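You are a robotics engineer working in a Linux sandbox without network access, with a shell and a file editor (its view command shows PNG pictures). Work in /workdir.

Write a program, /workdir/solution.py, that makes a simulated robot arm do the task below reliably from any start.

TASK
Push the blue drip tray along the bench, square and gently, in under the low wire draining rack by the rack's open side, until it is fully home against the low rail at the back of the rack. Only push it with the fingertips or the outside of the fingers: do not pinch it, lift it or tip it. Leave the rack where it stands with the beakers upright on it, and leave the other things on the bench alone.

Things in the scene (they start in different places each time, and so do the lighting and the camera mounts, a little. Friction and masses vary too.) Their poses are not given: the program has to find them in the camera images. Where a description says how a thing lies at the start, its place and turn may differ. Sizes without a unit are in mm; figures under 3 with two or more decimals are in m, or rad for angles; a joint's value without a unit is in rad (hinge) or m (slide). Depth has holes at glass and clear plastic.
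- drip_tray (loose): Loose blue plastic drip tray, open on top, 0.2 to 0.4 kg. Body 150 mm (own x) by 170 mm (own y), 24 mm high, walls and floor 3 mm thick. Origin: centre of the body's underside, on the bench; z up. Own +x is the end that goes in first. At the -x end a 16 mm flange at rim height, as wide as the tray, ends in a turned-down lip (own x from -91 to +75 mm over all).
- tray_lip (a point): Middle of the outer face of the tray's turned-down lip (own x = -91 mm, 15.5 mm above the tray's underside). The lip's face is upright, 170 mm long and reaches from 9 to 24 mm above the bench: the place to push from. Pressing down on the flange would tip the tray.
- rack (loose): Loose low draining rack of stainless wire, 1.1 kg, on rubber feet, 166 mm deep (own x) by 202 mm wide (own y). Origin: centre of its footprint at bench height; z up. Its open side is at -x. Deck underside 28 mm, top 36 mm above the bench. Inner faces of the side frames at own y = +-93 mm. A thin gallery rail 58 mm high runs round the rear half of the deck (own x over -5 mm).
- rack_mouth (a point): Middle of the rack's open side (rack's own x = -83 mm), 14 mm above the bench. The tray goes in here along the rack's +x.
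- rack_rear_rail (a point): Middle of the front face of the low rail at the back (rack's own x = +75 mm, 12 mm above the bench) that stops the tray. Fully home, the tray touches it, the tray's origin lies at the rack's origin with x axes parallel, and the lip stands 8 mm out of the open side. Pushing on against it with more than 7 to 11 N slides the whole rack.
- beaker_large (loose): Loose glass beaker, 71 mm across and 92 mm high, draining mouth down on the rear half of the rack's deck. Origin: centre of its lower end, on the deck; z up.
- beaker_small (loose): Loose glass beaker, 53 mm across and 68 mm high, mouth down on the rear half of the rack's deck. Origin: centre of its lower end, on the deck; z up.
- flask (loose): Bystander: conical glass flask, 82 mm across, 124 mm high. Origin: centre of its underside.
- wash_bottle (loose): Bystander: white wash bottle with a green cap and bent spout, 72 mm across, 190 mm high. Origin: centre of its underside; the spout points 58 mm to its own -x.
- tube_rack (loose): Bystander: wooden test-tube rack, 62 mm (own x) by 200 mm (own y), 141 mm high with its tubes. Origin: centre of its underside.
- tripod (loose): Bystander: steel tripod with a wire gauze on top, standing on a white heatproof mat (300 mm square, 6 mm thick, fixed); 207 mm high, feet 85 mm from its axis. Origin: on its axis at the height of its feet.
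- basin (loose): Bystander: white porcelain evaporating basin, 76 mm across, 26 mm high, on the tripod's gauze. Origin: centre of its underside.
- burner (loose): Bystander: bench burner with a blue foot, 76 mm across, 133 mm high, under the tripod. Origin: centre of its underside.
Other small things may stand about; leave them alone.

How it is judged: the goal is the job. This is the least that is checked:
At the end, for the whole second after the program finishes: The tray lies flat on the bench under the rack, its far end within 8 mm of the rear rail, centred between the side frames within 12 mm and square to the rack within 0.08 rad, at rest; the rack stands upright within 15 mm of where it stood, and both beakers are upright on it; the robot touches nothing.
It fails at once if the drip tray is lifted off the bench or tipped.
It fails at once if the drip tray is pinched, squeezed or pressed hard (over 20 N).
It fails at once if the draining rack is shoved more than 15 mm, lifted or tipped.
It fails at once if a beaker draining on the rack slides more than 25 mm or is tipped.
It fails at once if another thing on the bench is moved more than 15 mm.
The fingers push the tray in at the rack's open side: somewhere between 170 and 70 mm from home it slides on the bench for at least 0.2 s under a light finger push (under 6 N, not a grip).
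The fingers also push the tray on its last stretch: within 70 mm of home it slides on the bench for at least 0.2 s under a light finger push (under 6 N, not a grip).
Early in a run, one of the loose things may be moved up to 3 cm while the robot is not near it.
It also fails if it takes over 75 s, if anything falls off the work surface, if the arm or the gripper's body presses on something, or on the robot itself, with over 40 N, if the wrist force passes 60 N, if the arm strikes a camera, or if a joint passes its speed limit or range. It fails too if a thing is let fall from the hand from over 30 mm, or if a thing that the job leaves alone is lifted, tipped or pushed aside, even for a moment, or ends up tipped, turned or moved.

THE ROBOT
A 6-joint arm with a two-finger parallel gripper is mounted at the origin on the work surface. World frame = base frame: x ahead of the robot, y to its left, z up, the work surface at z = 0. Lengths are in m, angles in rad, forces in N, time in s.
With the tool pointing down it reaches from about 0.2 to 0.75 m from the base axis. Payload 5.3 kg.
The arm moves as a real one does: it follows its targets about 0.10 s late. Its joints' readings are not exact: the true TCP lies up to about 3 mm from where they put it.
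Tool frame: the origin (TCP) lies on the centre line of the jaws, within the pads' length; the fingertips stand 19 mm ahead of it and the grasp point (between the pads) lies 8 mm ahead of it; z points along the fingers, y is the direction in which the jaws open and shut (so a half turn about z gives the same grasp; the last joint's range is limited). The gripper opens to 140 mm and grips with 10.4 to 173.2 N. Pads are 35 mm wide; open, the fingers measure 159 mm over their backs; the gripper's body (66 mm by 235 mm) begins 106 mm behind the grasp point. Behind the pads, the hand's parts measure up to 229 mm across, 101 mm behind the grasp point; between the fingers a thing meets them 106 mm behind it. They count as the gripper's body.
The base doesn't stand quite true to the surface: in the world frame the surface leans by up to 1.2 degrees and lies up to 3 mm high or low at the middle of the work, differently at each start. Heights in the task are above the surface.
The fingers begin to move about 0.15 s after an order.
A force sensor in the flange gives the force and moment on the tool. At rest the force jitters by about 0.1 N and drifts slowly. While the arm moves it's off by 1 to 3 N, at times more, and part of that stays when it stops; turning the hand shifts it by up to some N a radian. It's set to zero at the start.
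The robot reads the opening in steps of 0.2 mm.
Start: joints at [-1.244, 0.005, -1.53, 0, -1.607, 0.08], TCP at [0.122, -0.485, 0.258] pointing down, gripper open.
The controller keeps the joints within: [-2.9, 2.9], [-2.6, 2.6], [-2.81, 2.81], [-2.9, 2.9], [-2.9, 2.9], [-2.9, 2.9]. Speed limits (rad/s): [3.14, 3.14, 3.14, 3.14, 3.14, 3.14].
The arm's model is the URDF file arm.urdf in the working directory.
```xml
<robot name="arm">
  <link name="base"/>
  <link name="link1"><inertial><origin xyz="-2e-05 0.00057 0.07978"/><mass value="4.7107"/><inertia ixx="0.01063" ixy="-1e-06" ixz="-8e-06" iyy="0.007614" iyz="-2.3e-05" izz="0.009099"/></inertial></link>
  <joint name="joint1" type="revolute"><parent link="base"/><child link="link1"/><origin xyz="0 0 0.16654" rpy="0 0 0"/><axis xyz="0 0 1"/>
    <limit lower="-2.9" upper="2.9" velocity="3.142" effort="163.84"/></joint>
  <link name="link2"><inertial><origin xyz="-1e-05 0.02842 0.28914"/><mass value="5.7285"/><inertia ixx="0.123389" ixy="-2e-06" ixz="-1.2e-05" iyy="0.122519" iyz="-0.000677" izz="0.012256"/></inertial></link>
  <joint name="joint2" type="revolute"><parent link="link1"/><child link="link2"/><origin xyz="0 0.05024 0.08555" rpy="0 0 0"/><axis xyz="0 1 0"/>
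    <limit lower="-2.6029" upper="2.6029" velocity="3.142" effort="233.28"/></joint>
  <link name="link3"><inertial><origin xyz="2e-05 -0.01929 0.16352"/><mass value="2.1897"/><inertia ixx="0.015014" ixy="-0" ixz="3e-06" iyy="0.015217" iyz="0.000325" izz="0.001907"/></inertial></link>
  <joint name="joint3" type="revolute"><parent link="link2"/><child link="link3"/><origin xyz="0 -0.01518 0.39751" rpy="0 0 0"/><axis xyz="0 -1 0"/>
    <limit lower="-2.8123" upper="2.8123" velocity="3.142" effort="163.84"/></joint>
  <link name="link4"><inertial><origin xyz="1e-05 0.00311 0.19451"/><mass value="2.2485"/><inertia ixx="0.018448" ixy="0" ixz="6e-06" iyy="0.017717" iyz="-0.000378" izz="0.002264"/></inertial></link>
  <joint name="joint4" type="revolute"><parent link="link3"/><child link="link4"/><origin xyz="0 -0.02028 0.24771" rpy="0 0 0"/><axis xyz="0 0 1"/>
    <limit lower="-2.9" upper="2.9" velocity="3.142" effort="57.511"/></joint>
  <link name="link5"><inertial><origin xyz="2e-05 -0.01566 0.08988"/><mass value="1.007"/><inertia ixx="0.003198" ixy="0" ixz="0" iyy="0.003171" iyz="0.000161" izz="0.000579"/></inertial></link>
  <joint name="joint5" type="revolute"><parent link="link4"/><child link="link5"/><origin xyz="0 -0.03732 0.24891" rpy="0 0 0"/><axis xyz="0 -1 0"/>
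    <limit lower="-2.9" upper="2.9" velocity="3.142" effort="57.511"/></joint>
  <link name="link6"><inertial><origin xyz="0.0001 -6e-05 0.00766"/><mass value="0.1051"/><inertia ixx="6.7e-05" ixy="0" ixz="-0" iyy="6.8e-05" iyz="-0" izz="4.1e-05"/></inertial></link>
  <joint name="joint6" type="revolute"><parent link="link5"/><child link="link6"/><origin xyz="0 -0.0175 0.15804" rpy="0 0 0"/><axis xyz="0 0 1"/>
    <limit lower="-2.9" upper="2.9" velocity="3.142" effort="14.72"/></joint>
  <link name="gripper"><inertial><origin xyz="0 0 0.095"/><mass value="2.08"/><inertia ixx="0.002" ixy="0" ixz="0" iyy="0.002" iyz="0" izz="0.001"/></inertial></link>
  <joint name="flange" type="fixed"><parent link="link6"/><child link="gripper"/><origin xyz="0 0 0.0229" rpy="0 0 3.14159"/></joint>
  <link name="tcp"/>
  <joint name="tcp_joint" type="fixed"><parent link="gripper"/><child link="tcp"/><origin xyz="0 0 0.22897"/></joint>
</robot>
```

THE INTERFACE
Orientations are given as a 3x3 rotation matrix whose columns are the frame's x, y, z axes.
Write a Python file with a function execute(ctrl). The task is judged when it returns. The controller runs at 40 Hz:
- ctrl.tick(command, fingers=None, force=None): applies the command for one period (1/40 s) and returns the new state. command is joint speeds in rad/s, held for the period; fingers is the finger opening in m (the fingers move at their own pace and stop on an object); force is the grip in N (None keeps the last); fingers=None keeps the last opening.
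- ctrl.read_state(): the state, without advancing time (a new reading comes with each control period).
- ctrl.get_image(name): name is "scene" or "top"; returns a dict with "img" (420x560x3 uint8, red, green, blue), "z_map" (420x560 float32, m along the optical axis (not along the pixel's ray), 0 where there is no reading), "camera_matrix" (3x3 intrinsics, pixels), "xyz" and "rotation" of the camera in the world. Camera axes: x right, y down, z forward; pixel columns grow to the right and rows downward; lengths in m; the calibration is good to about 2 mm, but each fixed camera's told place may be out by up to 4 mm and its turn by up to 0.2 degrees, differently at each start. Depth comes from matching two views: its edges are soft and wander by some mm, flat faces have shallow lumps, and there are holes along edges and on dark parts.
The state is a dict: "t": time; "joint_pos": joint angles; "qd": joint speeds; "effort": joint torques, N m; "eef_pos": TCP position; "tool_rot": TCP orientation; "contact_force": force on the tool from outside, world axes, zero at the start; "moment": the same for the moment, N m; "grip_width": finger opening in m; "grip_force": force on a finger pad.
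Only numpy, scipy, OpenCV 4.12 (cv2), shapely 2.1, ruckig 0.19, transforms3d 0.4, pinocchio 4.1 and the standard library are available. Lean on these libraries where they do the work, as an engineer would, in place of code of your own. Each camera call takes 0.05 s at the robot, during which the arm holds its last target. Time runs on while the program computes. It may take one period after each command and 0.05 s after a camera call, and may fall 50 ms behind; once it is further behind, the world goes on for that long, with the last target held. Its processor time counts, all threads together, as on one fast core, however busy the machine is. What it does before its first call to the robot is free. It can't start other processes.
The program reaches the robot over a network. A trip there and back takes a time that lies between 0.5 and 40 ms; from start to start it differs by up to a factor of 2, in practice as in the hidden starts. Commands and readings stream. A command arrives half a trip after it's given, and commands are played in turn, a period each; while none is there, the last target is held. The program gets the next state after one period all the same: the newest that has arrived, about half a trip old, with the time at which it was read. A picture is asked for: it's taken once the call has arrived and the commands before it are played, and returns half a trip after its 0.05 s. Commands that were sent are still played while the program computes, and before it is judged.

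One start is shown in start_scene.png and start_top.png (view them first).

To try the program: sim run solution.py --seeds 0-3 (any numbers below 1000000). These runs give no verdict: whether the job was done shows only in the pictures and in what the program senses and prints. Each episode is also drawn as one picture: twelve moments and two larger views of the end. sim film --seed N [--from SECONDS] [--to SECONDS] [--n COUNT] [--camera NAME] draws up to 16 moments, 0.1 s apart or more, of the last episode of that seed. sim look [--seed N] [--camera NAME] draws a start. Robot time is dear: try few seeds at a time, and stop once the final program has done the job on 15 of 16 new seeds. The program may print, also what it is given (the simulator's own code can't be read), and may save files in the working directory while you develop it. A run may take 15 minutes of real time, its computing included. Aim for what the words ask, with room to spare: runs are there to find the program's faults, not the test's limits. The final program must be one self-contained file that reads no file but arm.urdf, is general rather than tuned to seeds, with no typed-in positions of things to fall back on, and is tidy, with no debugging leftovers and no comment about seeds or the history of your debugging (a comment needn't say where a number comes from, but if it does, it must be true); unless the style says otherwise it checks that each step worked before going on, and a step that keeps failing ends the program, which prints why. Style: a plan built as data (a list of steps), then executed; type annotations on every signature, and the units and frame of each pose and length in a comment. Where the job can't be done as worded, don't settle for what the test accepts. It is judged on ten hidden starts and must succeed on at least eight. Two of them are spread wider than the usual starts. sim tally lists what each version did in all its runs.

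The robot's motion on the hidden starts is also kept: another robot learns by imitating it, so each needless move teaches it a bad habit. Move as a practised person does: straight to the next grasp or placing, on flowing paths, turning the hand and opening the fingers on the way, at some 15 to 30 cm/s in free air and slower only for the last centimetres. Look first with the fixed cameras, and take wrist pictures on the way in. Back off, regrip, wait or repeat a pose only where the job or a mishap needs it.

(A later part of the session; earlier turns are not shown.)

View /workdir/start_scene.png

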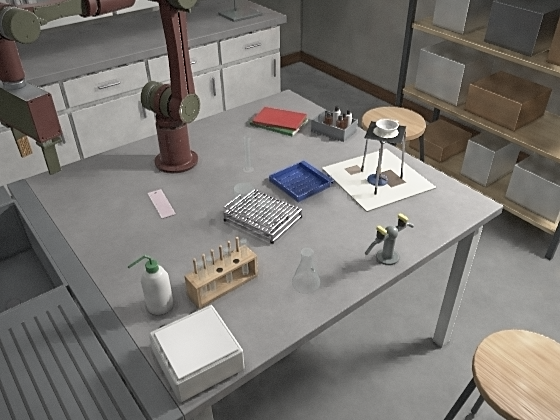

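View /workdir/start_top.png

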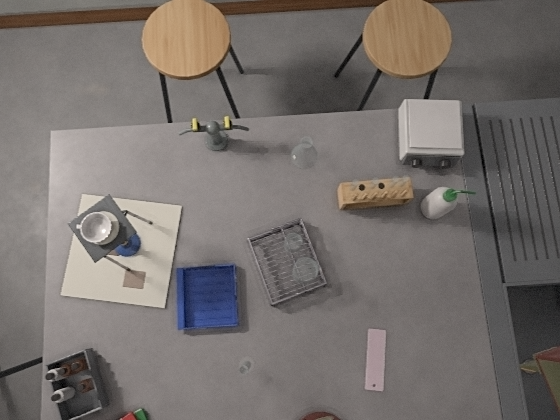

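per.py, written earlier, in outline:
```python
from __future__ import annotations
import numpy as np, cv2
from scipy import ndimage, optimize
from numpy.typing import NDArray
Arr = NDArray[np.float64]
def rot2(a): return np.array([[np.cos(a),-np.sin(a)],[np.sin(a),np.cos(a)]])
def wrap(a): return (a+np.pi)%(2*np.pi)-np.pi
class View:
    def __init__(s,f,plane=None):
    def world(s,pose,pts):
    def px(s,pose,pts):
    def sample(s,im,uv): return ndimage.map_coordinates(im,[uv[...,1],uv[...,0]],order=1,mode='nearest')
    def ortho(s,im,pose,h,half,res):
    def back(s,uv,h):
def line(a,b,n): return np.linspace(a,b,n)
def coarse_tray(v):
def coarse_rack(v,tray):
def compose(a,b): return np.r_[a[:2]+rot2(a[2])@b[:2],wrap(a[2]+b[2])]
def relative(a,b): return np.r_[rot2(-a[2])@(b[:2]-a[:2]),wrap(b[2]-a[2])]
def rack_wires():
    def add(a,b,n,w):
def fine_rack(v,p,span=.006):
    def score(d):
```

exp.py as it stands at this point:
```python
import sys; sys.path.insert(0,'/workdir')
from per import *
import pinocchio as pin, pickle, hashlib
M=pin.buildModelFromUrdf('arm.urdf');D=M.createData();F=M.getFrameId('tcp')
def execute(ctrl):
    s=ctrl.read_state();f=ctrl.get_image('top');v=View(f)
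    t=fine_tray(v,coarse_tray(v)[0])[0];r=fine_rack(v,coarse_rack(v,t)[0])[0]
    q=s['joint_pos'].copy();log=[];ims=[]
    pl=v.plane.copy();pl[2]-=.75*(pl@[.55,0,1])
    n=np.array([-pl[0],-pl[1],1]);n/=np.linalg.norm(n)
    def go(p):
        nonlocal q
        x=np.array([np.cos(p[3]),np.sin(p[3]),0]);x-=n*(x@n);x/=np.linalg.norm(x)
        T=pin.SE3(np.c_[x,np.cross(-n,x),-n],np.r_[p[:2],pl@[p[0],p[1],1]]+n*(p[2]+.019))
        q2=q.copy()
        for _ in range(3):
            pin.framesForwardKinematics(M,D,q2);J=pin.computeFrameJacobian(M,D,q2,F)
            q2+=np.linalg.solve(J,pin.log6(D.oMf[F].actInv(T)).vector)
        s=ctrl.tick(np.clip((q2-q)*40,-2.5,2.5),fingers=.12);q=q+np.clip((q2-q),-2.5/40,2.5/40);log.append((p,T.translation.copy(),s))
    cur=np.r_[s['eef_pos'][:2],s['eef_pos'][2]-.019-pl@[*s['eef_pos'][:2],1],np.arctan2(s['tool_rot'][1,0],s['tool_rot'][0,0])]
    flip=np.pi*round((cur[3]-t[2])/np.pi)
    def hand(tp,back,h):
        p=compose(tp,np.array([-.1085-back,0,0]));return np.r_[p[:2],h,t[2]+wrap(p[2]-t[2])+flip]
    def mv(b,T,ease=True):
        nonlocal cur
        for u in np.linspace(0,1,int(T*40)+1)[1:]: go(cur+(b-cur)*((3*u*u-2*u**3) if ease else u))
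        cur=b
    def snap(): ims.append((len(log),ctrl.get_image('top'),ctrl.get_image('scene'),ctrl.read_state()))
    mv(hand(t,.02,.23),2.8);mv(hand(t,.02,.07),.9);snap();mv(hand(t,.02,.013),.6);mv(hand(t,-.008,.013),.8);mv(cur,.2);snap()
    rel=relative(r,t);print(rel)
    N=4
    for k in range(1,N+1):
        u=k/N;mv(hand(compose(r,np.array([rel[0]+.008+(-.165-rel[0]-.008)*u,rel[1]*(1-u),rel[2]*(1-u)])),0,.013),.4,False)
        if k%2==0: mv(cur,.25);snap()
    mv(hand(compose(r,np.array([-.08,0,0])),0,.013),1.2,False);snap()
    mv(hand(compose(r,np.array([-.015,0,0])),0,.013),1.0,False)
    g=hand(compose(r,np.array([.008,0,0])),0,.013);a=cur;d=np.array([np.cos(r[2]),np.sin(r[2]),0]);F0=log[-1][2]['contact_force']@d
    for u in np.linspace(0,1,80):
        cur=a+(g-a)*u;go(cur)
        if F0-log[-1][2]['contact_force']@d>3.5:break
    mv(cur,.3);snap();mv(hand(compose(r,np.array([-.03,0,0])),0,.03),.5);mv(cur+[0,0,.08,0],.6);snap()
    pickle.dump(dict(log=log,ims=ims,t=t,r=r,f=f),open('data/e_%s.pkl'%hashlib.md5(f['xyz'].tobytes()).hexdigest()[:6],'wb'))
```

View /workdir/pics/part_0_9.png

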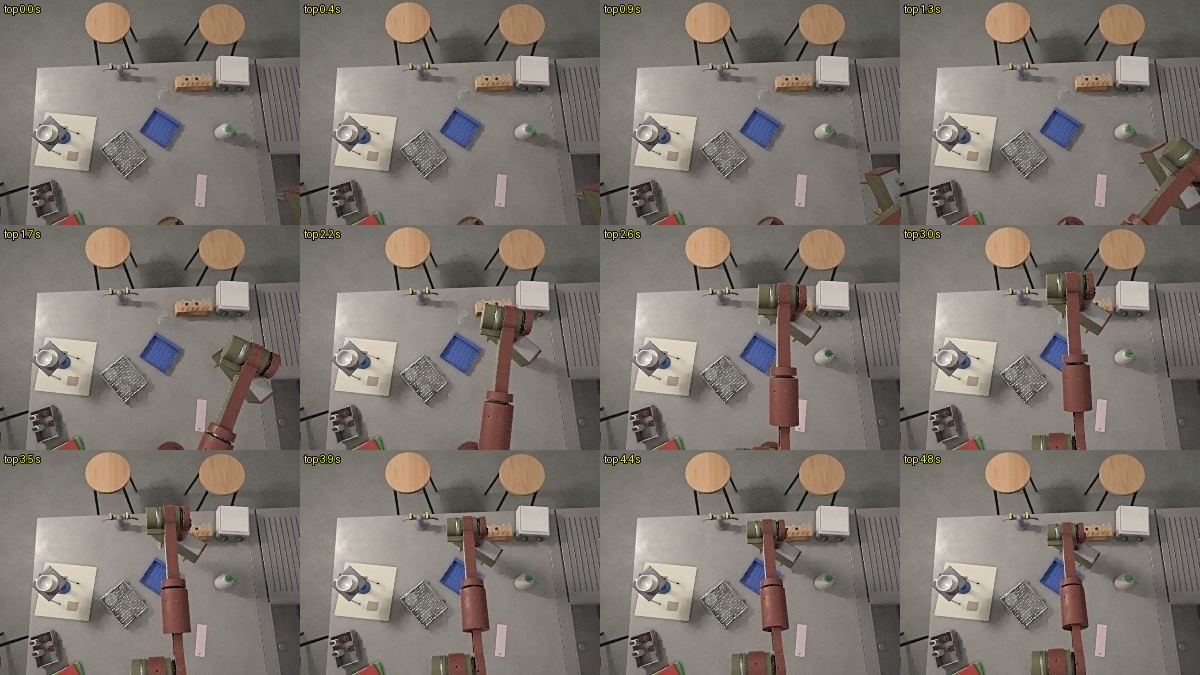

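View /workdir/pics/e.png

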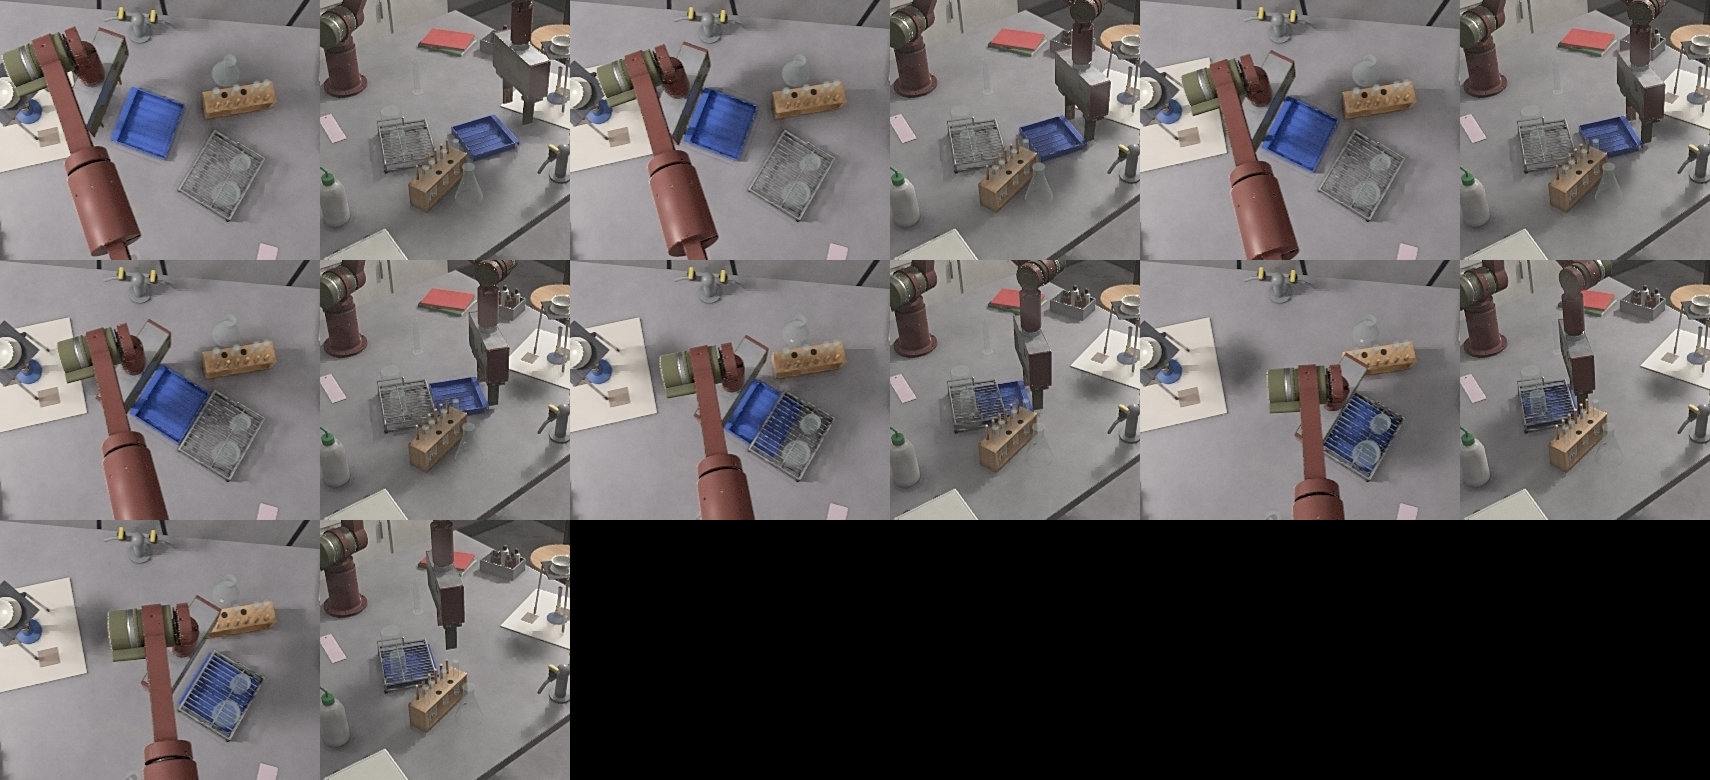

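```bash
cd /workdir; sim film --seed 9 --camera scene --from 4.55 --to 4.85 --n 4;sim film --seed 9 --camera top --from 0 --to 4.85 --n 4; cat > a2.py <<'E'
import pickle,numpy as np,cv2,pinocchio as pin
from per import *
import matplotlib
E
python3 a2.py; cat > a2.py <<'E'
import pickle,numpy as np,cv2,pinocchio as pin
from per import *
np.set_printoptions(suppress=True,linewidth=200,precision=1)
M=pin.buildModelFromUrdf('arm.urdf');D=M.createData();F=M.getFrameId('tcp')
e=pickle.load(open('data/e_22e093.pkl','rb'));pl=View(e['f']).plane;n=np.array([-pl[0],-pl[1],1]);n/=np.linalg.norm(n)
Q=[]
for p,t,s in e['log']:
    x=np.array([np.cos(p[3]),np.sin(p[3]),0]);x-=n*(x@n);x/=np.linalg.norm(x);T=pin.SE3(np.c_[x,np.cross(-n,x),-n],t);q=s['joint_pos'].copy()
    for _ in range(6):
        pin.framesForwardKinematics(M,D,q);q+=np.linalg.solve(pin.computeFrameJacobian(M,D,q,F),pin.log6(D.oMf[F].actInv(T)).vector)
    Q.append(q)
Q=np.array(Q)
for k in list(range(108,130,2))+list(range(156,212,2))+list(range(448,480,2)):
    s=e['log'][k][2];print(k,'v',(Q[k]-Q[k-1])*40e3,'err(lag)',(s['joint_pos']-(.4*Q[k-4]+.6*Q[k-5]))*1e3,s['effort'])
E
python3 a2.py
```

```text
picture: /workdir/pics/part_1_9.png
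picture: /workdir/pics/part_2_9.png
108 v [ 43.  157.7 217.7  -0.8 -59.6  75.6] err(lag) [-3.6 -8.1 -6.8  8.   2.5 -2.4] [  6.3 -33.1  38.8  -5.6  -4.5   0.8]
110 v [ 18.6  69.2  95.9  -0.3 -26.5  32.9] err(lag) [-3.6 -8.1 -7.1  8.   2.7 -2.4] [  6.3 -34.4  38.4  -5.7  -4.5   0.7]
112 v [  0.2  -5.  -36.4  -0.   31.4  -0.1] err(lag) [-3.5 -8.1 -7.2  7.8  2.7 -2.3] [  6.3 -34.9  38.2  -6.1  -4.4   0.8]
114 v [   0.8  -22.4 -170.8   -0.1  148.4   -0.4] err(lag) [-3.2 -7.6 -6.8  6.7  2.5 -2.1] [  6.3 -34.9  37.4  -5.8  -4.3   0.7]
116 v [   1.4  -34.  -283.5   -0.2  249.4   -0.7] err(lag) [-2.6 -6.3 -6.1  5.1  2.4 -1.5] [  7.  -32.1  34.4  -5.4  -2.2   0.8]
118 v [   1.9  -38.5 -372.5   -0.3  334.    -0.9] err(lag) [-2.1 -4.8 -1.7  3.7 -1.8 -0.8] [  7.4 -32.4  12.8  -5.3   4.5   0.7]
120 v [   2.3  -35.7 -437.9   -0.3  402.1   -1. ] err(lag) [-1.8 -3.4  2.7  2.4 -5.5 -0.6] [  7.5 -39.   11.   -5.    5.5   0.8]
122 v [   2.6  -26.4 -480.7   -0.2  454.4   -1.1] err(lag) [-1.5 -1.6  4.2  1.8 -4.8 -0.4] [  7.5 -45.5  13.4  -4.9   4.8   0.8]
124 v [   2.9  -11.8 -503.3   -0.1  491.4   -1.1] err(lag) [-1.3  0.3  4.8  1.7 -4.9 -0.4] [  7.5 -50.7  14.7  -5.2   4.8   0.7]
126 v [   3.1    6.2 -508.    -0.   514.1   -1.1] err(lag) [-1.2  1.9  5.3  1.7 -5.4 -0.3] [  7.5 -52.9  15.6  -5.2   4.9   0.7]
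128 v [   3.2   25.8 -497.5    0.1  523.3   -1.1] err(lag) [-1.1  3.   5.6  1.7 -5.9 -0.2] [  7.5 -51.5  16.3  -5.3   4.8   0.7]
156 v [   1.6   80.3 -154.8    0.4  235.1   -0.5] err(lag) [-0.1 -1.1  1.3 -0.3  0.6  0.2] [  7.4 -28.6  15.   -5.1   4.6   0.4]
158 v [   1.7   90.5 -161.1    0.5  251.6   -0.5] err(lag) [-0.1 -1.   1.1 -0.3  0.7  0.2] [  7.4 -29.3  15.6  -5.1   4.7   0.3]
160 v [   1.7   96.2 -157.6    0.5  253.8   -0.5] err(lag) [-0.  -0.8  0.9 -0.4  0.5  0.3] [  7.4 -30.1  16.1  -5.    4.6   0.3]
162 v [   1.6   96.3 -145.6    0.5  241.9   -0.5] err(lag) [ 0.  -0.5  0.7 -0.4  0.4  0.3] [  7.5 -31.   16.6  -5.    4.4   0.3]
164 v [   1.5   89.8 -126.3    0.5  216.2   -0.5] err(lag) [ 0.  -0.3  0.6 -0.4  0.1  0.3] [  7.6 -31.9  17.2  -5.    4.5   0.3]
166 v [   1.2   76.2 -100.7    0.4  177.    -0.4] err(lag) [ 0.  -0.1  0.5 -0.4 -0.1  0.3] [  7.5 -32.9  17.6  -4.8   4.4   0.2]
168 v [  0.8  55.  -69.3   0.3 124.3  -0.3] err(lag) [ 0.   0.1  0.4 -0.4 -0.4  0.4] [  7.5 -33.9  18.1  -4.8   4.3   0.2]
170 v [  0.4  26.2 -32.1   0.1  58.3  -0.1] err(lag) [ 0.   0.1  0.4 -0.5 -0.7  0.4] [  7.5 -34.9  18.5  -4.7   4.2   0.2]
172 v [-3.4 -5.1 -7.5  0.1  2.4 -3.5] err(lag) [ 0.   0.1  0.5 -0.5 -1.1  0.4] [  7.5 -36.   18.9  -4.7   4.1   0. ]
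174 v [-16.1 -23.9 -35.1   0.4  11.1 -16.3] err(lag) [-0.   0.1  0.6 -0.5 -1.4  0.4] [  7.3 -36.5  19.   -4.7   4.    0.1]
176 v [-27.1 -40.1 -58.8   0.6  18.5 -27.4] err(lag) [ 0.   0.   0.2 -0.5 -0.8  0.5] [  5.2 -36.3  17.6  -4.6   4.1  -0.1]
178 v [-36.4 -53.5 -78.4   0.8  24.6 -36.8] err(lag) [ 0.5  0.7  0.1 -0.5  0.1  0.9] [  1.3 -45.5  15.8  -4.4   4.   -0.4]
180 v [-44.  -64.2 -94.    1.   29.4 -44.5] err(lag) [ 1.5  2.2  0.4 -0.5  0.4  1.8] [ -4.3 -57.3  15.5  -4.4   4.1  -0.9]
182 v [ -49.9  -72.2 -105.5    1.1   32.9  -50.5] err(lag) [ 3.1  4.5  0.5 -0.6  0.4  1.2] [ -9.9 -71.8  15.7  -4.3   4.1  -0.8]
184 v [ -54.2  -77.6 -113.2    1.2   35.1  -54.8] err(lag) [ 4.2  6.8  0.3 -0.6  0.3  1. ] [-10.4 -77.   17.3  -4.2   4.1  -0.8]
186 v [ -56.7  -80.3 -116.9    1.2   36.2  -57.3] err(lag) [ 4.5  7.7  0.1 -0.7  0.2  0.8] [ -9.7 -76.1  17.3  -4.1   4.2  -0.8]
188 v [ -57.4  -80.4 -117.     1.2   36.   -58.1] err(lag) [ 4.3  7.3  0.1 -0.7  0.1  0.6] [ -9.3 -74.5  16.8  -3.9   4.1  -0.8]
190 v [ -56.3  -78.1 -113.4    1.2   34.8  -57. ] err(lag) [ 3.8  6.4  0.3 -0.8  0.1  0.5] [ -9.  -73.2  16.5  -3.7   4.2  -0.8]
192 v [ -53.4  -73.3 -106.3    1.2   32.5  -54.1] err(lag) [ 3.2  5.2  0.4 -0.8  0.1  0.4] [ -8.6 -72.3  16.5  -3.6   4.2  -0.8]
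194 v [-48.6 -66.1 -95.7   1.1  29.1 -49.2] err(lag) [ 2.5  3.9  0.6 -0.9  0.   0.3] [ -8.4 -71.6  16.5  -3.5   4.2  -0.8]
196 v [-42.  -56.6 -81.8   0.9  24.8 -42.5] err(lag) [ 1.8  2.8  0.7 -0.9  0.   0.2] [ -8.1 -71.1  16.5  -3.3   4.2  -0.7]
198 v [-33.4 -44.7 -64.5   0.7  19.5 -33.8] err(lag) [ 1.4  2.   0.8 -1.   0.2  0.4] [ -8.4 -71.1  16.6  -3.1   3.9  -0.8]
200 v [-22.9 -30.5 -44.    0.5  13.3 -23.2] err(lag) [ 1.   1.3  0.8 -1.1  0.1  0.3] [ -8.2 -70.8  16.9  -2.9   4.1  -0.7]
202 v [-10.5 -14.  -20.1   0.2   6.1 -10.6] err(lag) [ 0.6  0.8  0.9 -1.1 -0.   0.3] [ -8.  -70.5  17.   -2.7   4.1  -0.8]
204 v [ 0.  0.  0. -0.  0.  0.] err(lag) [ 0.4  0.4  1.  -1.1 -0.1  0.4] [ -7.8 -70.2  17.1  -2.6   4.1  -0.8]
206 v [0. 0. 0. 0. 0. 0.] err(lag) [ 0.2  0.2  1.  -1.2 -0.1  0.4] [ -7.9 -70.1  17.2  -2.3   4.1  -0.7]
208 v [-0.  0.  0. -0. -0.  0.] err(lag) [ 0.  -0.1  0.8 -1.2 -0.1  0.3] [ -8.3 -70.6  16.9  -2.2   4.1  -0.8]
210 v [ 0. -0. -0. -0.  0.  0.] err(lag) [-0.1 -0.3  0.6 -1.2  0.   0.2] [ -8.6 -70.9  16.9  -2.    4.   -0.7]
448 v [ 0. -0.  0.  0.  0.  0.] err(lag) [ 1.3 -0.3  1.   1.4  1.2 -0.5] [-12.1 -50.5  13.9  -0.    3.   -0.5]
450 v [ 39.1  15.5  49.6  -0.9 -33.6  39.9] err(lag) [ 1.3 -0.3  1.   1.4  1.1 -0.5] [-11.8 -50.4  14.   -0.    3.   -0.6]
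452 v [ 81.1  32.8 104.   -1.9 -70.   82.9] err(lag) [ 1.3 -0.3  1.   1.4  1.1 -0.5] [ -7.8 -48.3  17.5  -0.1   2.5  -0.4]
454 v [111.3  46.6 144.9  -2.6 -96.8 113.7] err(lag) [ 0.6 -0.6  0.1  1.4  1.8 -1.2] [  3.  -42.6  27.6  -0.1   0.7   0.4]
456 v [ 129.7   56.6  172.3   -3.  -113.9  132.5] err(lag) [-1.7 -1.7 -3.6  1.2  4.2 -3.4] [  8.7 -34.1  40.3  -0.2  -2.2   1.2]
458 v [ 136.7   62.4  185.7   -3.1 -121.4  139.6] err(lag) [-3.7 -3.7 -6.6  1.3  7.2 -2.2] [ 10.  -21.9  41.6  -0.6  -4.4   0.8]
460 v [ 132.7   63.3  184.3   -3.  -119.1  135.5] err(lag) [-4.7 -6.  -6.7  1.4  6.9 -1.9] [  9.2 -13.8  38.6  -0.9  -4.1   0.8]
462 v [ 118.    58.7  167.3   -2.7 -107.1  120.5] err(lag) [-5.  -7.2 -5.6  1.6  5.9 -1.6] [  8.4 -14.2  37.3  -1.3  -4.2   0.8]
464 v [ 93.   47.8 134.3  -2.1 -85.2  95. ] err(lag) [-4.7 -7.3 -4.4  1.8  5.  -1.5] [  7.8 -15.   36.7  -1.7  -4.2   0.8]
466 v [ 58.   30.5  84.8  -1.3 -53.5  59.2] err(lag) [-4.2 -6.9 -3.4  1.9  4.2 -1.5] [  7.1 -15.7  36.2  -2.1  -4.2   0.7]
468 v [ 12.8   6.8  18.8  -0.3 -11.8  13.1] err(lag) [-3.7 -6.1 -2.7  2.   3.7 -1.6] [  6.5 -16.4  35.6  -2.6  -4.2   0.7]
470 v [ -1.2 -46.2  48.5  -0.5 -94.7   0.3] err(lag) [-3.1 -5.2 -2.2  2.2  3.3 -1.7] [  5.9 -17.   35.2  -3.1  -4.2   0.7]
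472 v [  -2.5  -96.6  105.1   -1.1 -201.6    0.6] err(lag) [-2.4 -4.4 -1.5  2.2  2.3 -1.6] [  6.4 -19.2  37.1  -3.4  -4.5   0.8]
474 v [  -3.5 -132.7  153.3   -1.5 -285.9    0.8] err(lag) [-1.3 -3.5  0.   2.2 -0.3 -1. ] [  6.9 -29.6  38.6  -3.8  -4.6   0.7]
476 v [  -4.3 -154.5  193.1   -1.7 -347.6    0.9] err(lag) [-0.7  0.   0.7  2.2 -1.4 -0.5] [  7.2 -54.7  39.4  -4.3  -4.8   0.7]
478 v [  -4.7 -163.2  223.5   -1.8 -386.7    0.9] err(lag) [-0.5  4.3  0.4  2.3 -1.7 -0.4] [  7.5 -61.1  41.9  -4.7  -4.7   0.7]
Traceback (most recent call last):
  File "/workdir/a2.py", line 3, in <module>
    import matplotlib
ModuleNotFoundError: No module named 'matplotlib'
```

View /workdir/pics/part_1_9.png

View /workdir/pics/part_2_9.png

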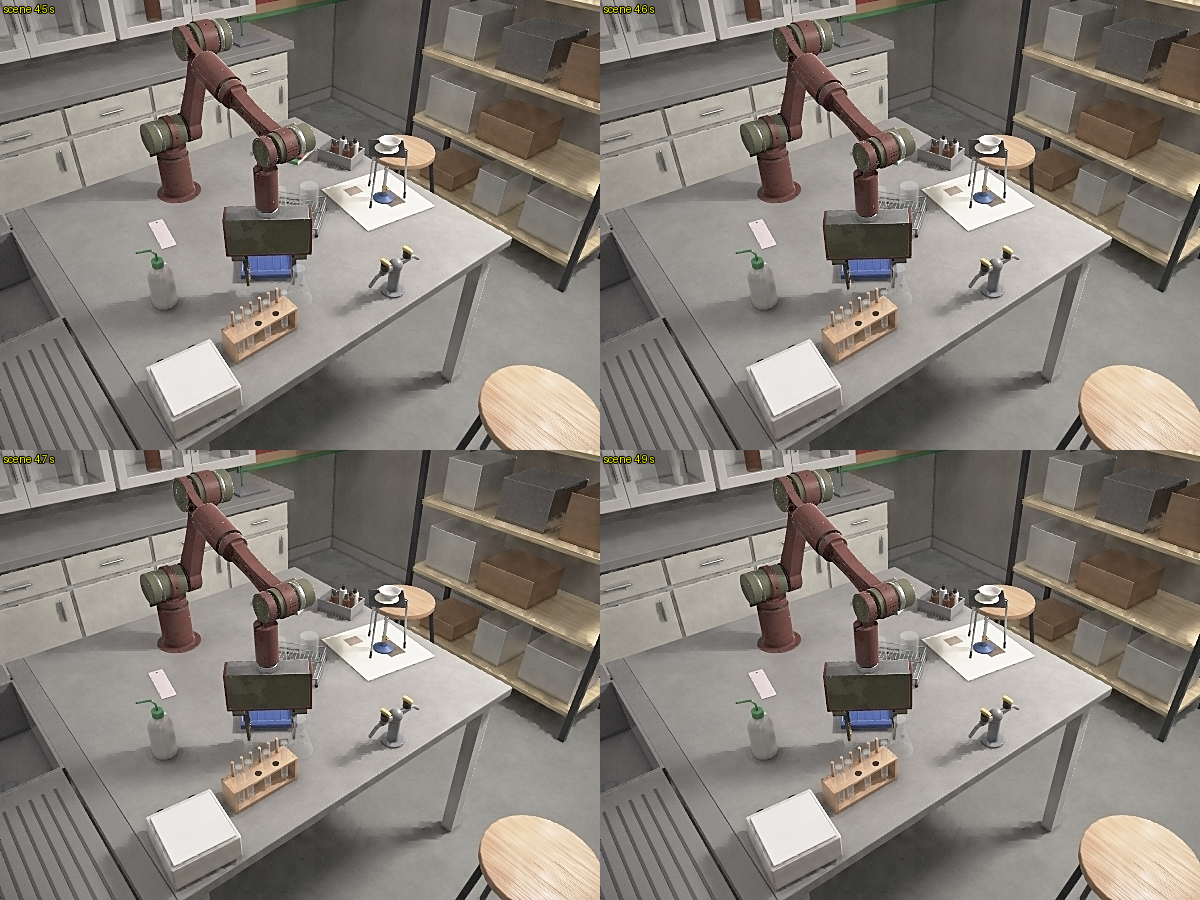

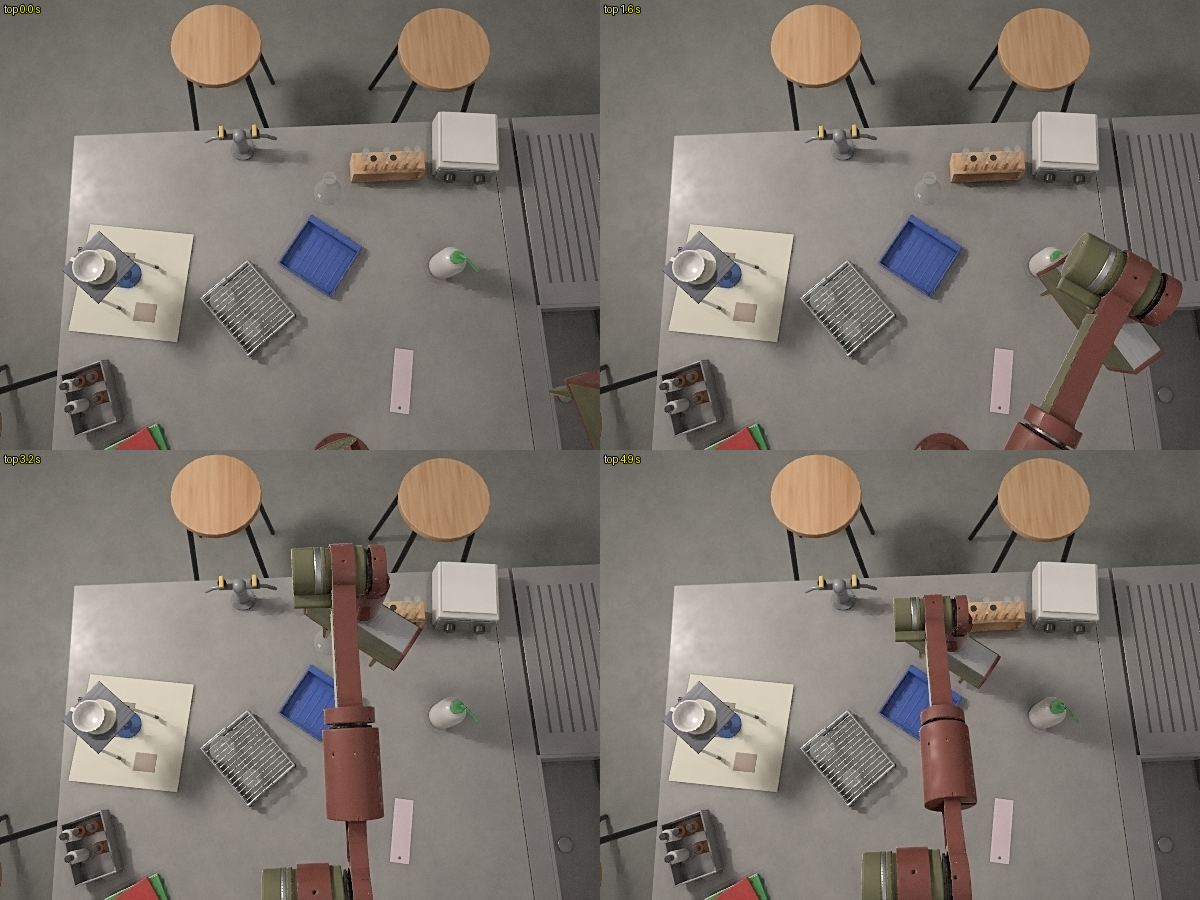

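```bash
cd /workdir; python3 - <<'E'
s=open('exp.py').read()
a=s.index("    mv(hand(t,.02,.23),2.8)");b=s.index("    pickle.dump")
s=s[:a]+'''    fs=ctrl.get_image('scene');vs=View(fs)
    mv(hand(t,.02,.23),2.4);mv(hand(t,.02,.07),.8);snap()
    t=fine_tray(View(ims[-1][1],v.plane),t)[0]
    mv(hand(t,.02,.022),.6);mv(cur,.1)
    F0=log[-1][2]['contact_force'][2]
    while log[-1][2]['contact_force'][2]-F0<3 and cur[2]>-.012:
        cur=cur-[0,0,.012/40,0];go(cur)
    s=log[-1][2];tip=s['eef_pos']+.019*s['tool_rot'][:,2];x=np.r_[tip[:2],1]
    print('tip',tip.round(4),'top',round(v.plane@x*1e3,1),'scene',round(vs.plane@x*1e3,1),'used',round(pl@x*1e3,1),'ERR',round((tip[2]-pl@x)*1e3,1),s['contact_force'].round(1),s['moment'].round(2))
    h=tip[2]-pl@x+.014
    mv(hand(t,.02,h),.3);mv(hand(t,-.012,h),.8);mv(cur,.2);snap()
    sg=-np.sign(relative(r,t)[1]+.075*relative(r,t)[2])
    t2=compose(t,np.array([.042,sg*.030*.7,0]));mv(hand(t2,0,h),1.);mv(cur,.25);snap()
    a,b=[fine_tray(View(ims[-k][1],v.plane),p) for k,p in((2,compose(t,np.array([.012,0,0]))),(1,t2))]
    print('first',relative(t,a[0])*1e3,'move',relative(a[0],b[0])*1e3,'hand',rot2(-t[2])@(ims[-1][3]['eef_pos']-ims[-2][3]['eef_pos'])[:2]*1e3,a[1:],b[1:])
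'''+s[b:].replace('data/e_','data/h_').replace('f=f','f=f,fs=fs')
s=s.replace("import pinocchio","np.set_printoptions(precision=4,suppress=True)\nimport pinocchio")
open('exp2.py','w').write(s)
E
sim run exp2.py --seeds 9,0,3,4,8,6
```

```text
seed 9: ran (8.52 s, 0.12 s of it while the program computed)
  peaks (forces smoothed over 0.04 s; joint_speed as a share of its limit): {'wrist_N': 13.31, 'joint_speed': 0.29}
  printed:
    tip [ 0.6562 -0.0396  0.0207] top -3.9 scene 0.1 used -1.8 ERR 22.5 [-1.8  2.5  6.2] [0.32 0.04 0.05]
    first [ 1.5115  0.5311 -8.9265] move [ 40.9872 -41.5948 168.2978] hand [ 29.783  -20.7677] (np.float64(0.6575342465753424), np.float64(0.45495871125045645), np.float64(-0.013502691205850126)) (np.float64(0.08904109589041095), np.float64(0.43990460738388415), np.float64(0.7904725336080525))
seed 0: ran (10.33 s, 0.14 s of it while the program computed)
  peaks (forces smoothed over 0.04 s; joint_speed as a share of its limit): {'wrist_N': 10.24, 'joint_speed': 0.26}
  printed:
    tip [ 0.5879 -0.092   0.0023] top 6.4 scene 7.4 used 0.7 ERR 1.6 [-1.9  1.1  3.1] [-0.05  0.23  0.02]
    first [11.514  -0.7834  3.456 ] move [ 30.1629 -20.4209  -9.7188] hand [ 29.9558 -21.0829] (np.float64(0.7284768211920529), np.float64(0.3336780842819793), np.float64(-0.0702607614554948)) (np.float64(0.7152317880794702), np.float64(0.5666877891872822), np.float64(-0.02298130546894031))
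seed 3: ran (10.43 s, 0.15 s of it while the program computed)
  peaks (forces smoothed over 0.04 s; joint_speed as a share of its limit): {'wrist_N': 8.2, 'joint_speed': 0.61}
  printed:
    tip [0.6622 0.2848 0.0018] top -4.4 scene -0.2 used 1.7 ERR 0.0 [-2.  -1.7  5.1] [-0.15  0.87  0.09]
    first [12.6599  0.2948 -6.8457] move [29.9072 20.8811  0.8099] hand [29.7991 21.0465] (np.float64(1.0), np.float64(0.09851176734005537), np.float64(-0.016330998613396982)) (np.float64(1.0), np.float64(0.10223552466029896), np.float64(-0.0596369821841038))
seed 4: ran (9.57 s, 0.13 s of it while the program computed)
  peaks (forces smoothed over 0.04 s; joint_speed as a share of its limit): {'wrist_N': 9.86, 'joint_speed': 0.72}
  printed:
    tip [0.404  0.4266 0.0115] top 0.5 scene 11.9 used 0.7 ERR 10.8 [-3.2 -1.8 10.8] [-0.5   0.23 -0.11]
    first [ 11.0776  -0.4611 -12.1685] move [29.6741 20.6944  0.0297] hand [29.8536 20.6625] (np.float64(1.0), np.float64(0.11454400051786193), np.float64(-0.11520555406427545)) (np.float64(1.0), np.float64(0.08254664936100486), np.float64(-0.0743054866815293))
seed 8: ran (10.4 s, 0.13 s of it while the program computed)
  peaks (forces smoothed over 0.04 s; joint_speed as a share of its limit): {'wrist_N': 11.11, 'joint_speed': 0.65}
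  printed:
    tip [0.4295 0.361  0.0018] top 0.7 scene -8.1 used 0.9 ERR 1.0 [-2.5 -0.6  9.6] [-0.47  0.9   0.04]
    first [12.986  -1.9457 -5.4459] move [ 29.425   19.2079 -10.057 ] hand [29.3608 21.5172] (np.float64(1.0), np.float64(0.1627207027819946), np.float64(-0.01973637182543598)) (np.float64(1.0), np.float64(0.15743077140397885), np.float64(0.020885620871803918))
seed 6: ran (10.12 s, 0.08 s of it while the program computed)
  peaks (forces smoothed over 0.04 s; joint_speed as a share of its limit): {'wrist_N': 10.12, 'joint_speed': 0.29}
  printed:
    tip [ 0.5735 -0.1821  0.0035] top 3.0 scene 3.6 used 0.4 ERR 3.1 [ 1.   0.1 11.8] [ 0.48  1.12 -0.1 ]
    first [13.4433  2.1317 -6.4447] move [32.7568 22.7938  1.4669] hand [29.7638 21.3177] (np.float64(0.8367346938775511), np.float64(0.3737600083528896), np.float64(-0.38771968811009005)) (np.float64(0.777027027027027), np.float64(0.6768140063677894), np.float64(-0.8957664185583769))
seed 0 drawn, picture: /workdir/pics/film_20_0.png
seed 3 drawn, picture: /workdir/pics/film_20_3.png
seed 4 drawn, picture: /workdir/pics/film_20_4.png
seed 6 drawn, picture: /workdir/pics/film_20_6.png
seed 8 drawn, picture: /workdir/pics/film_20_8.png
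seed 9 drawn, picture: /workdir/pics/film_20_9.png
6 run
```

```bash
cd /workdir; cat > a3.py <<'E'
import pickle,numpy as np,cv2,glob
from per import *
rows=[]
for fn in sorted(glob.glob('data/h_*')):
    e=pickle.load(open(fn,'rb'));v=View(e['f']);r=[]
    for f in(e['f'],e['ims'][0][1],e['ims'][2][1]):
        r.append(f['img'][90:350,60:480,::-1].copy())
    hv=cv2.applyColorMap(np.clip((View(f,v.plane).H+.01)/.2*255,0,255).astype('u1'),cv2.COLORMAP_TURBO);hv[f['z_map']==0]=0
    for y in(-.065,.065):
        for x in(-.111,-.146):
            u=v.px(e['t'],np.array([x,y,.02]));cv2.circle(r[0],(int(u[0]-60),int(u[1]-90)),1,(0,0,255),-1)
    rows.append(np.hstack(r+[hv[90:350,60:480]]))
cv2.imwrite('pics/h.png',np.vstack(rows))
E
python3 a3.py
```

View /workdir/pics/h.png

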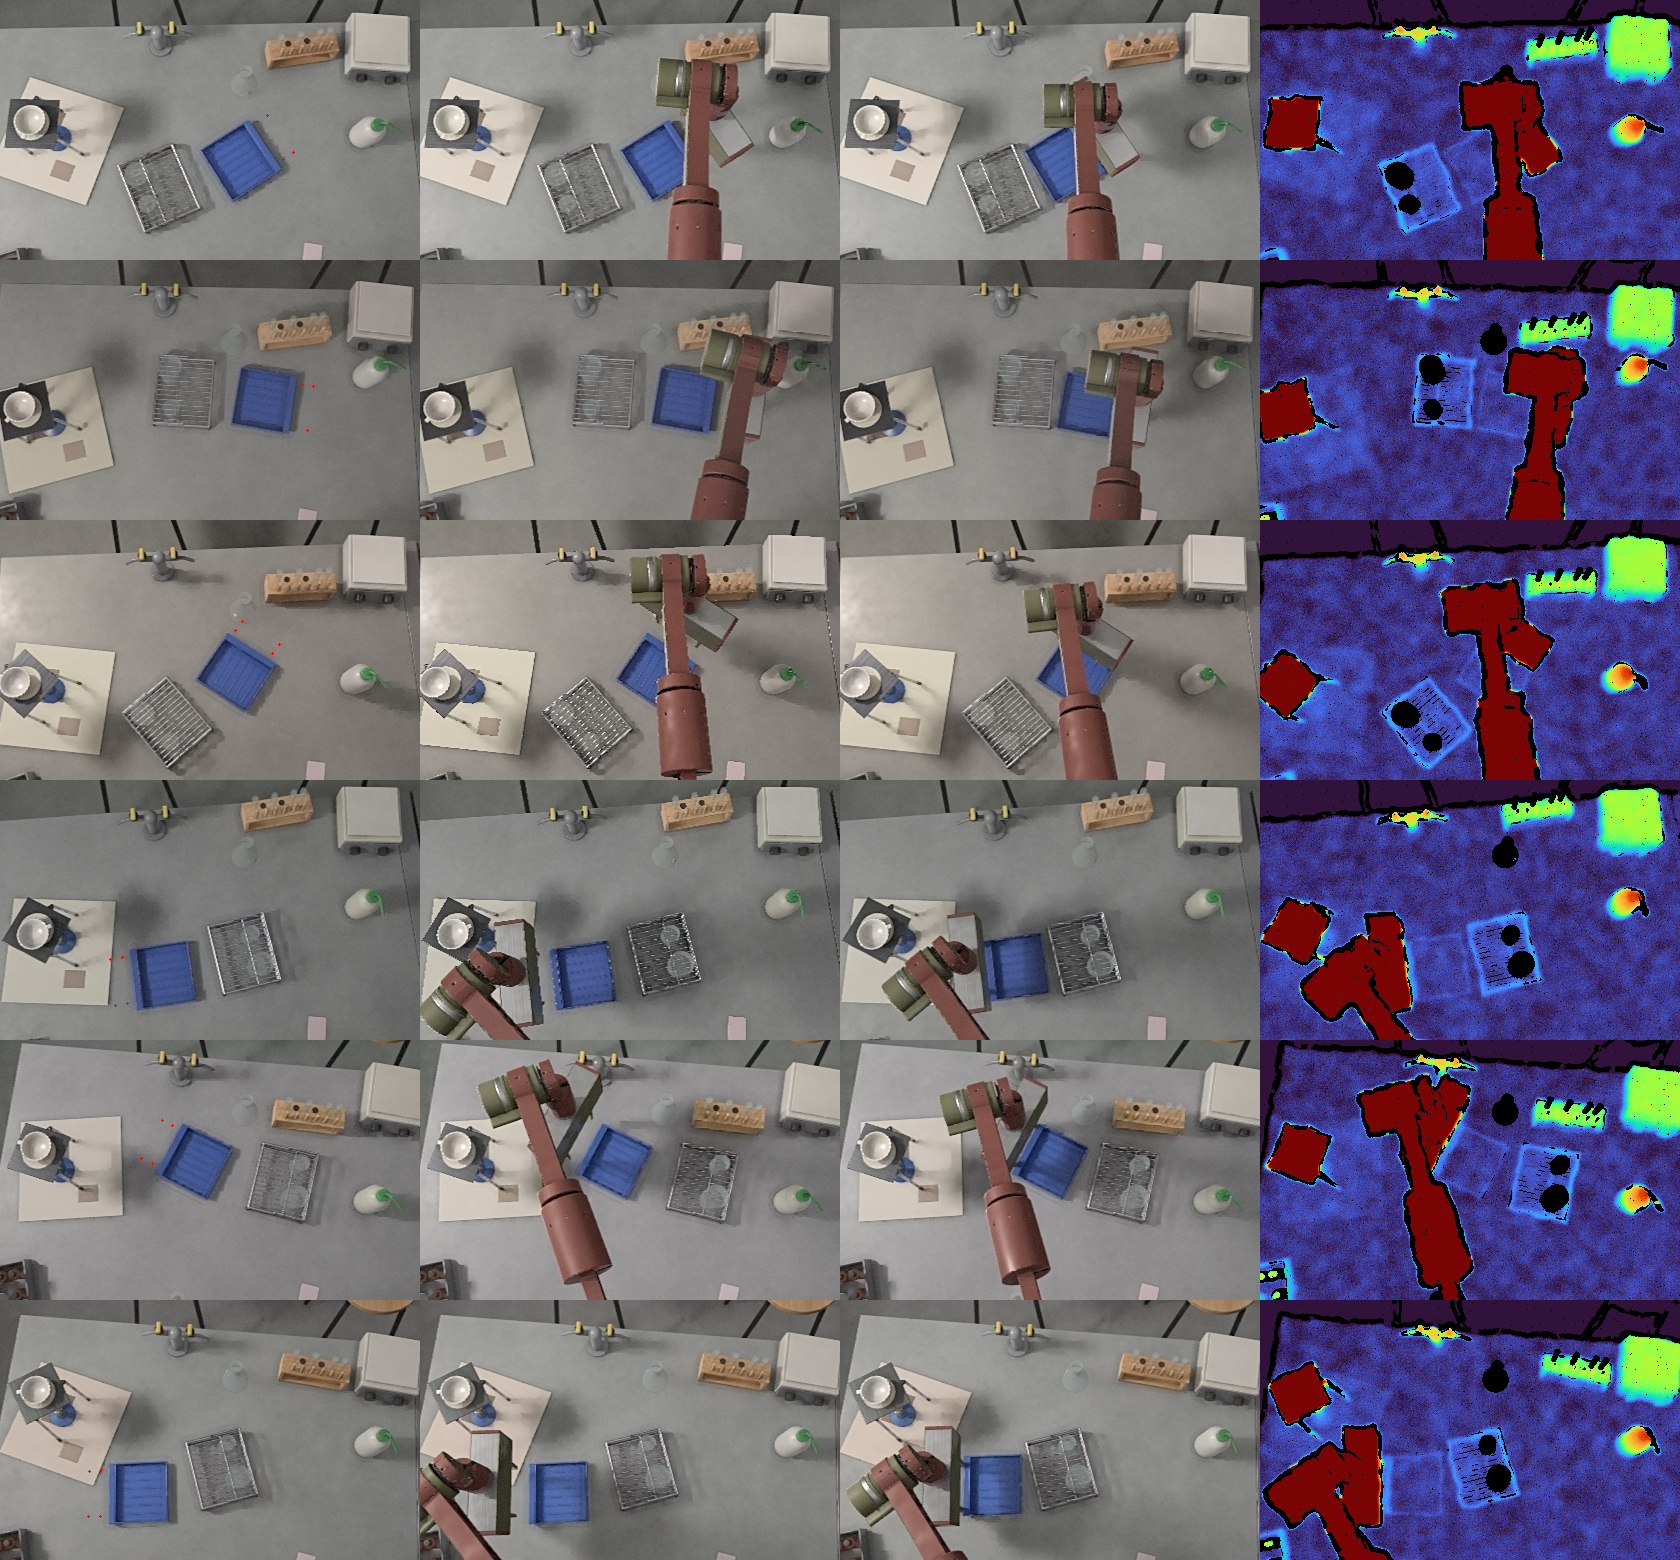

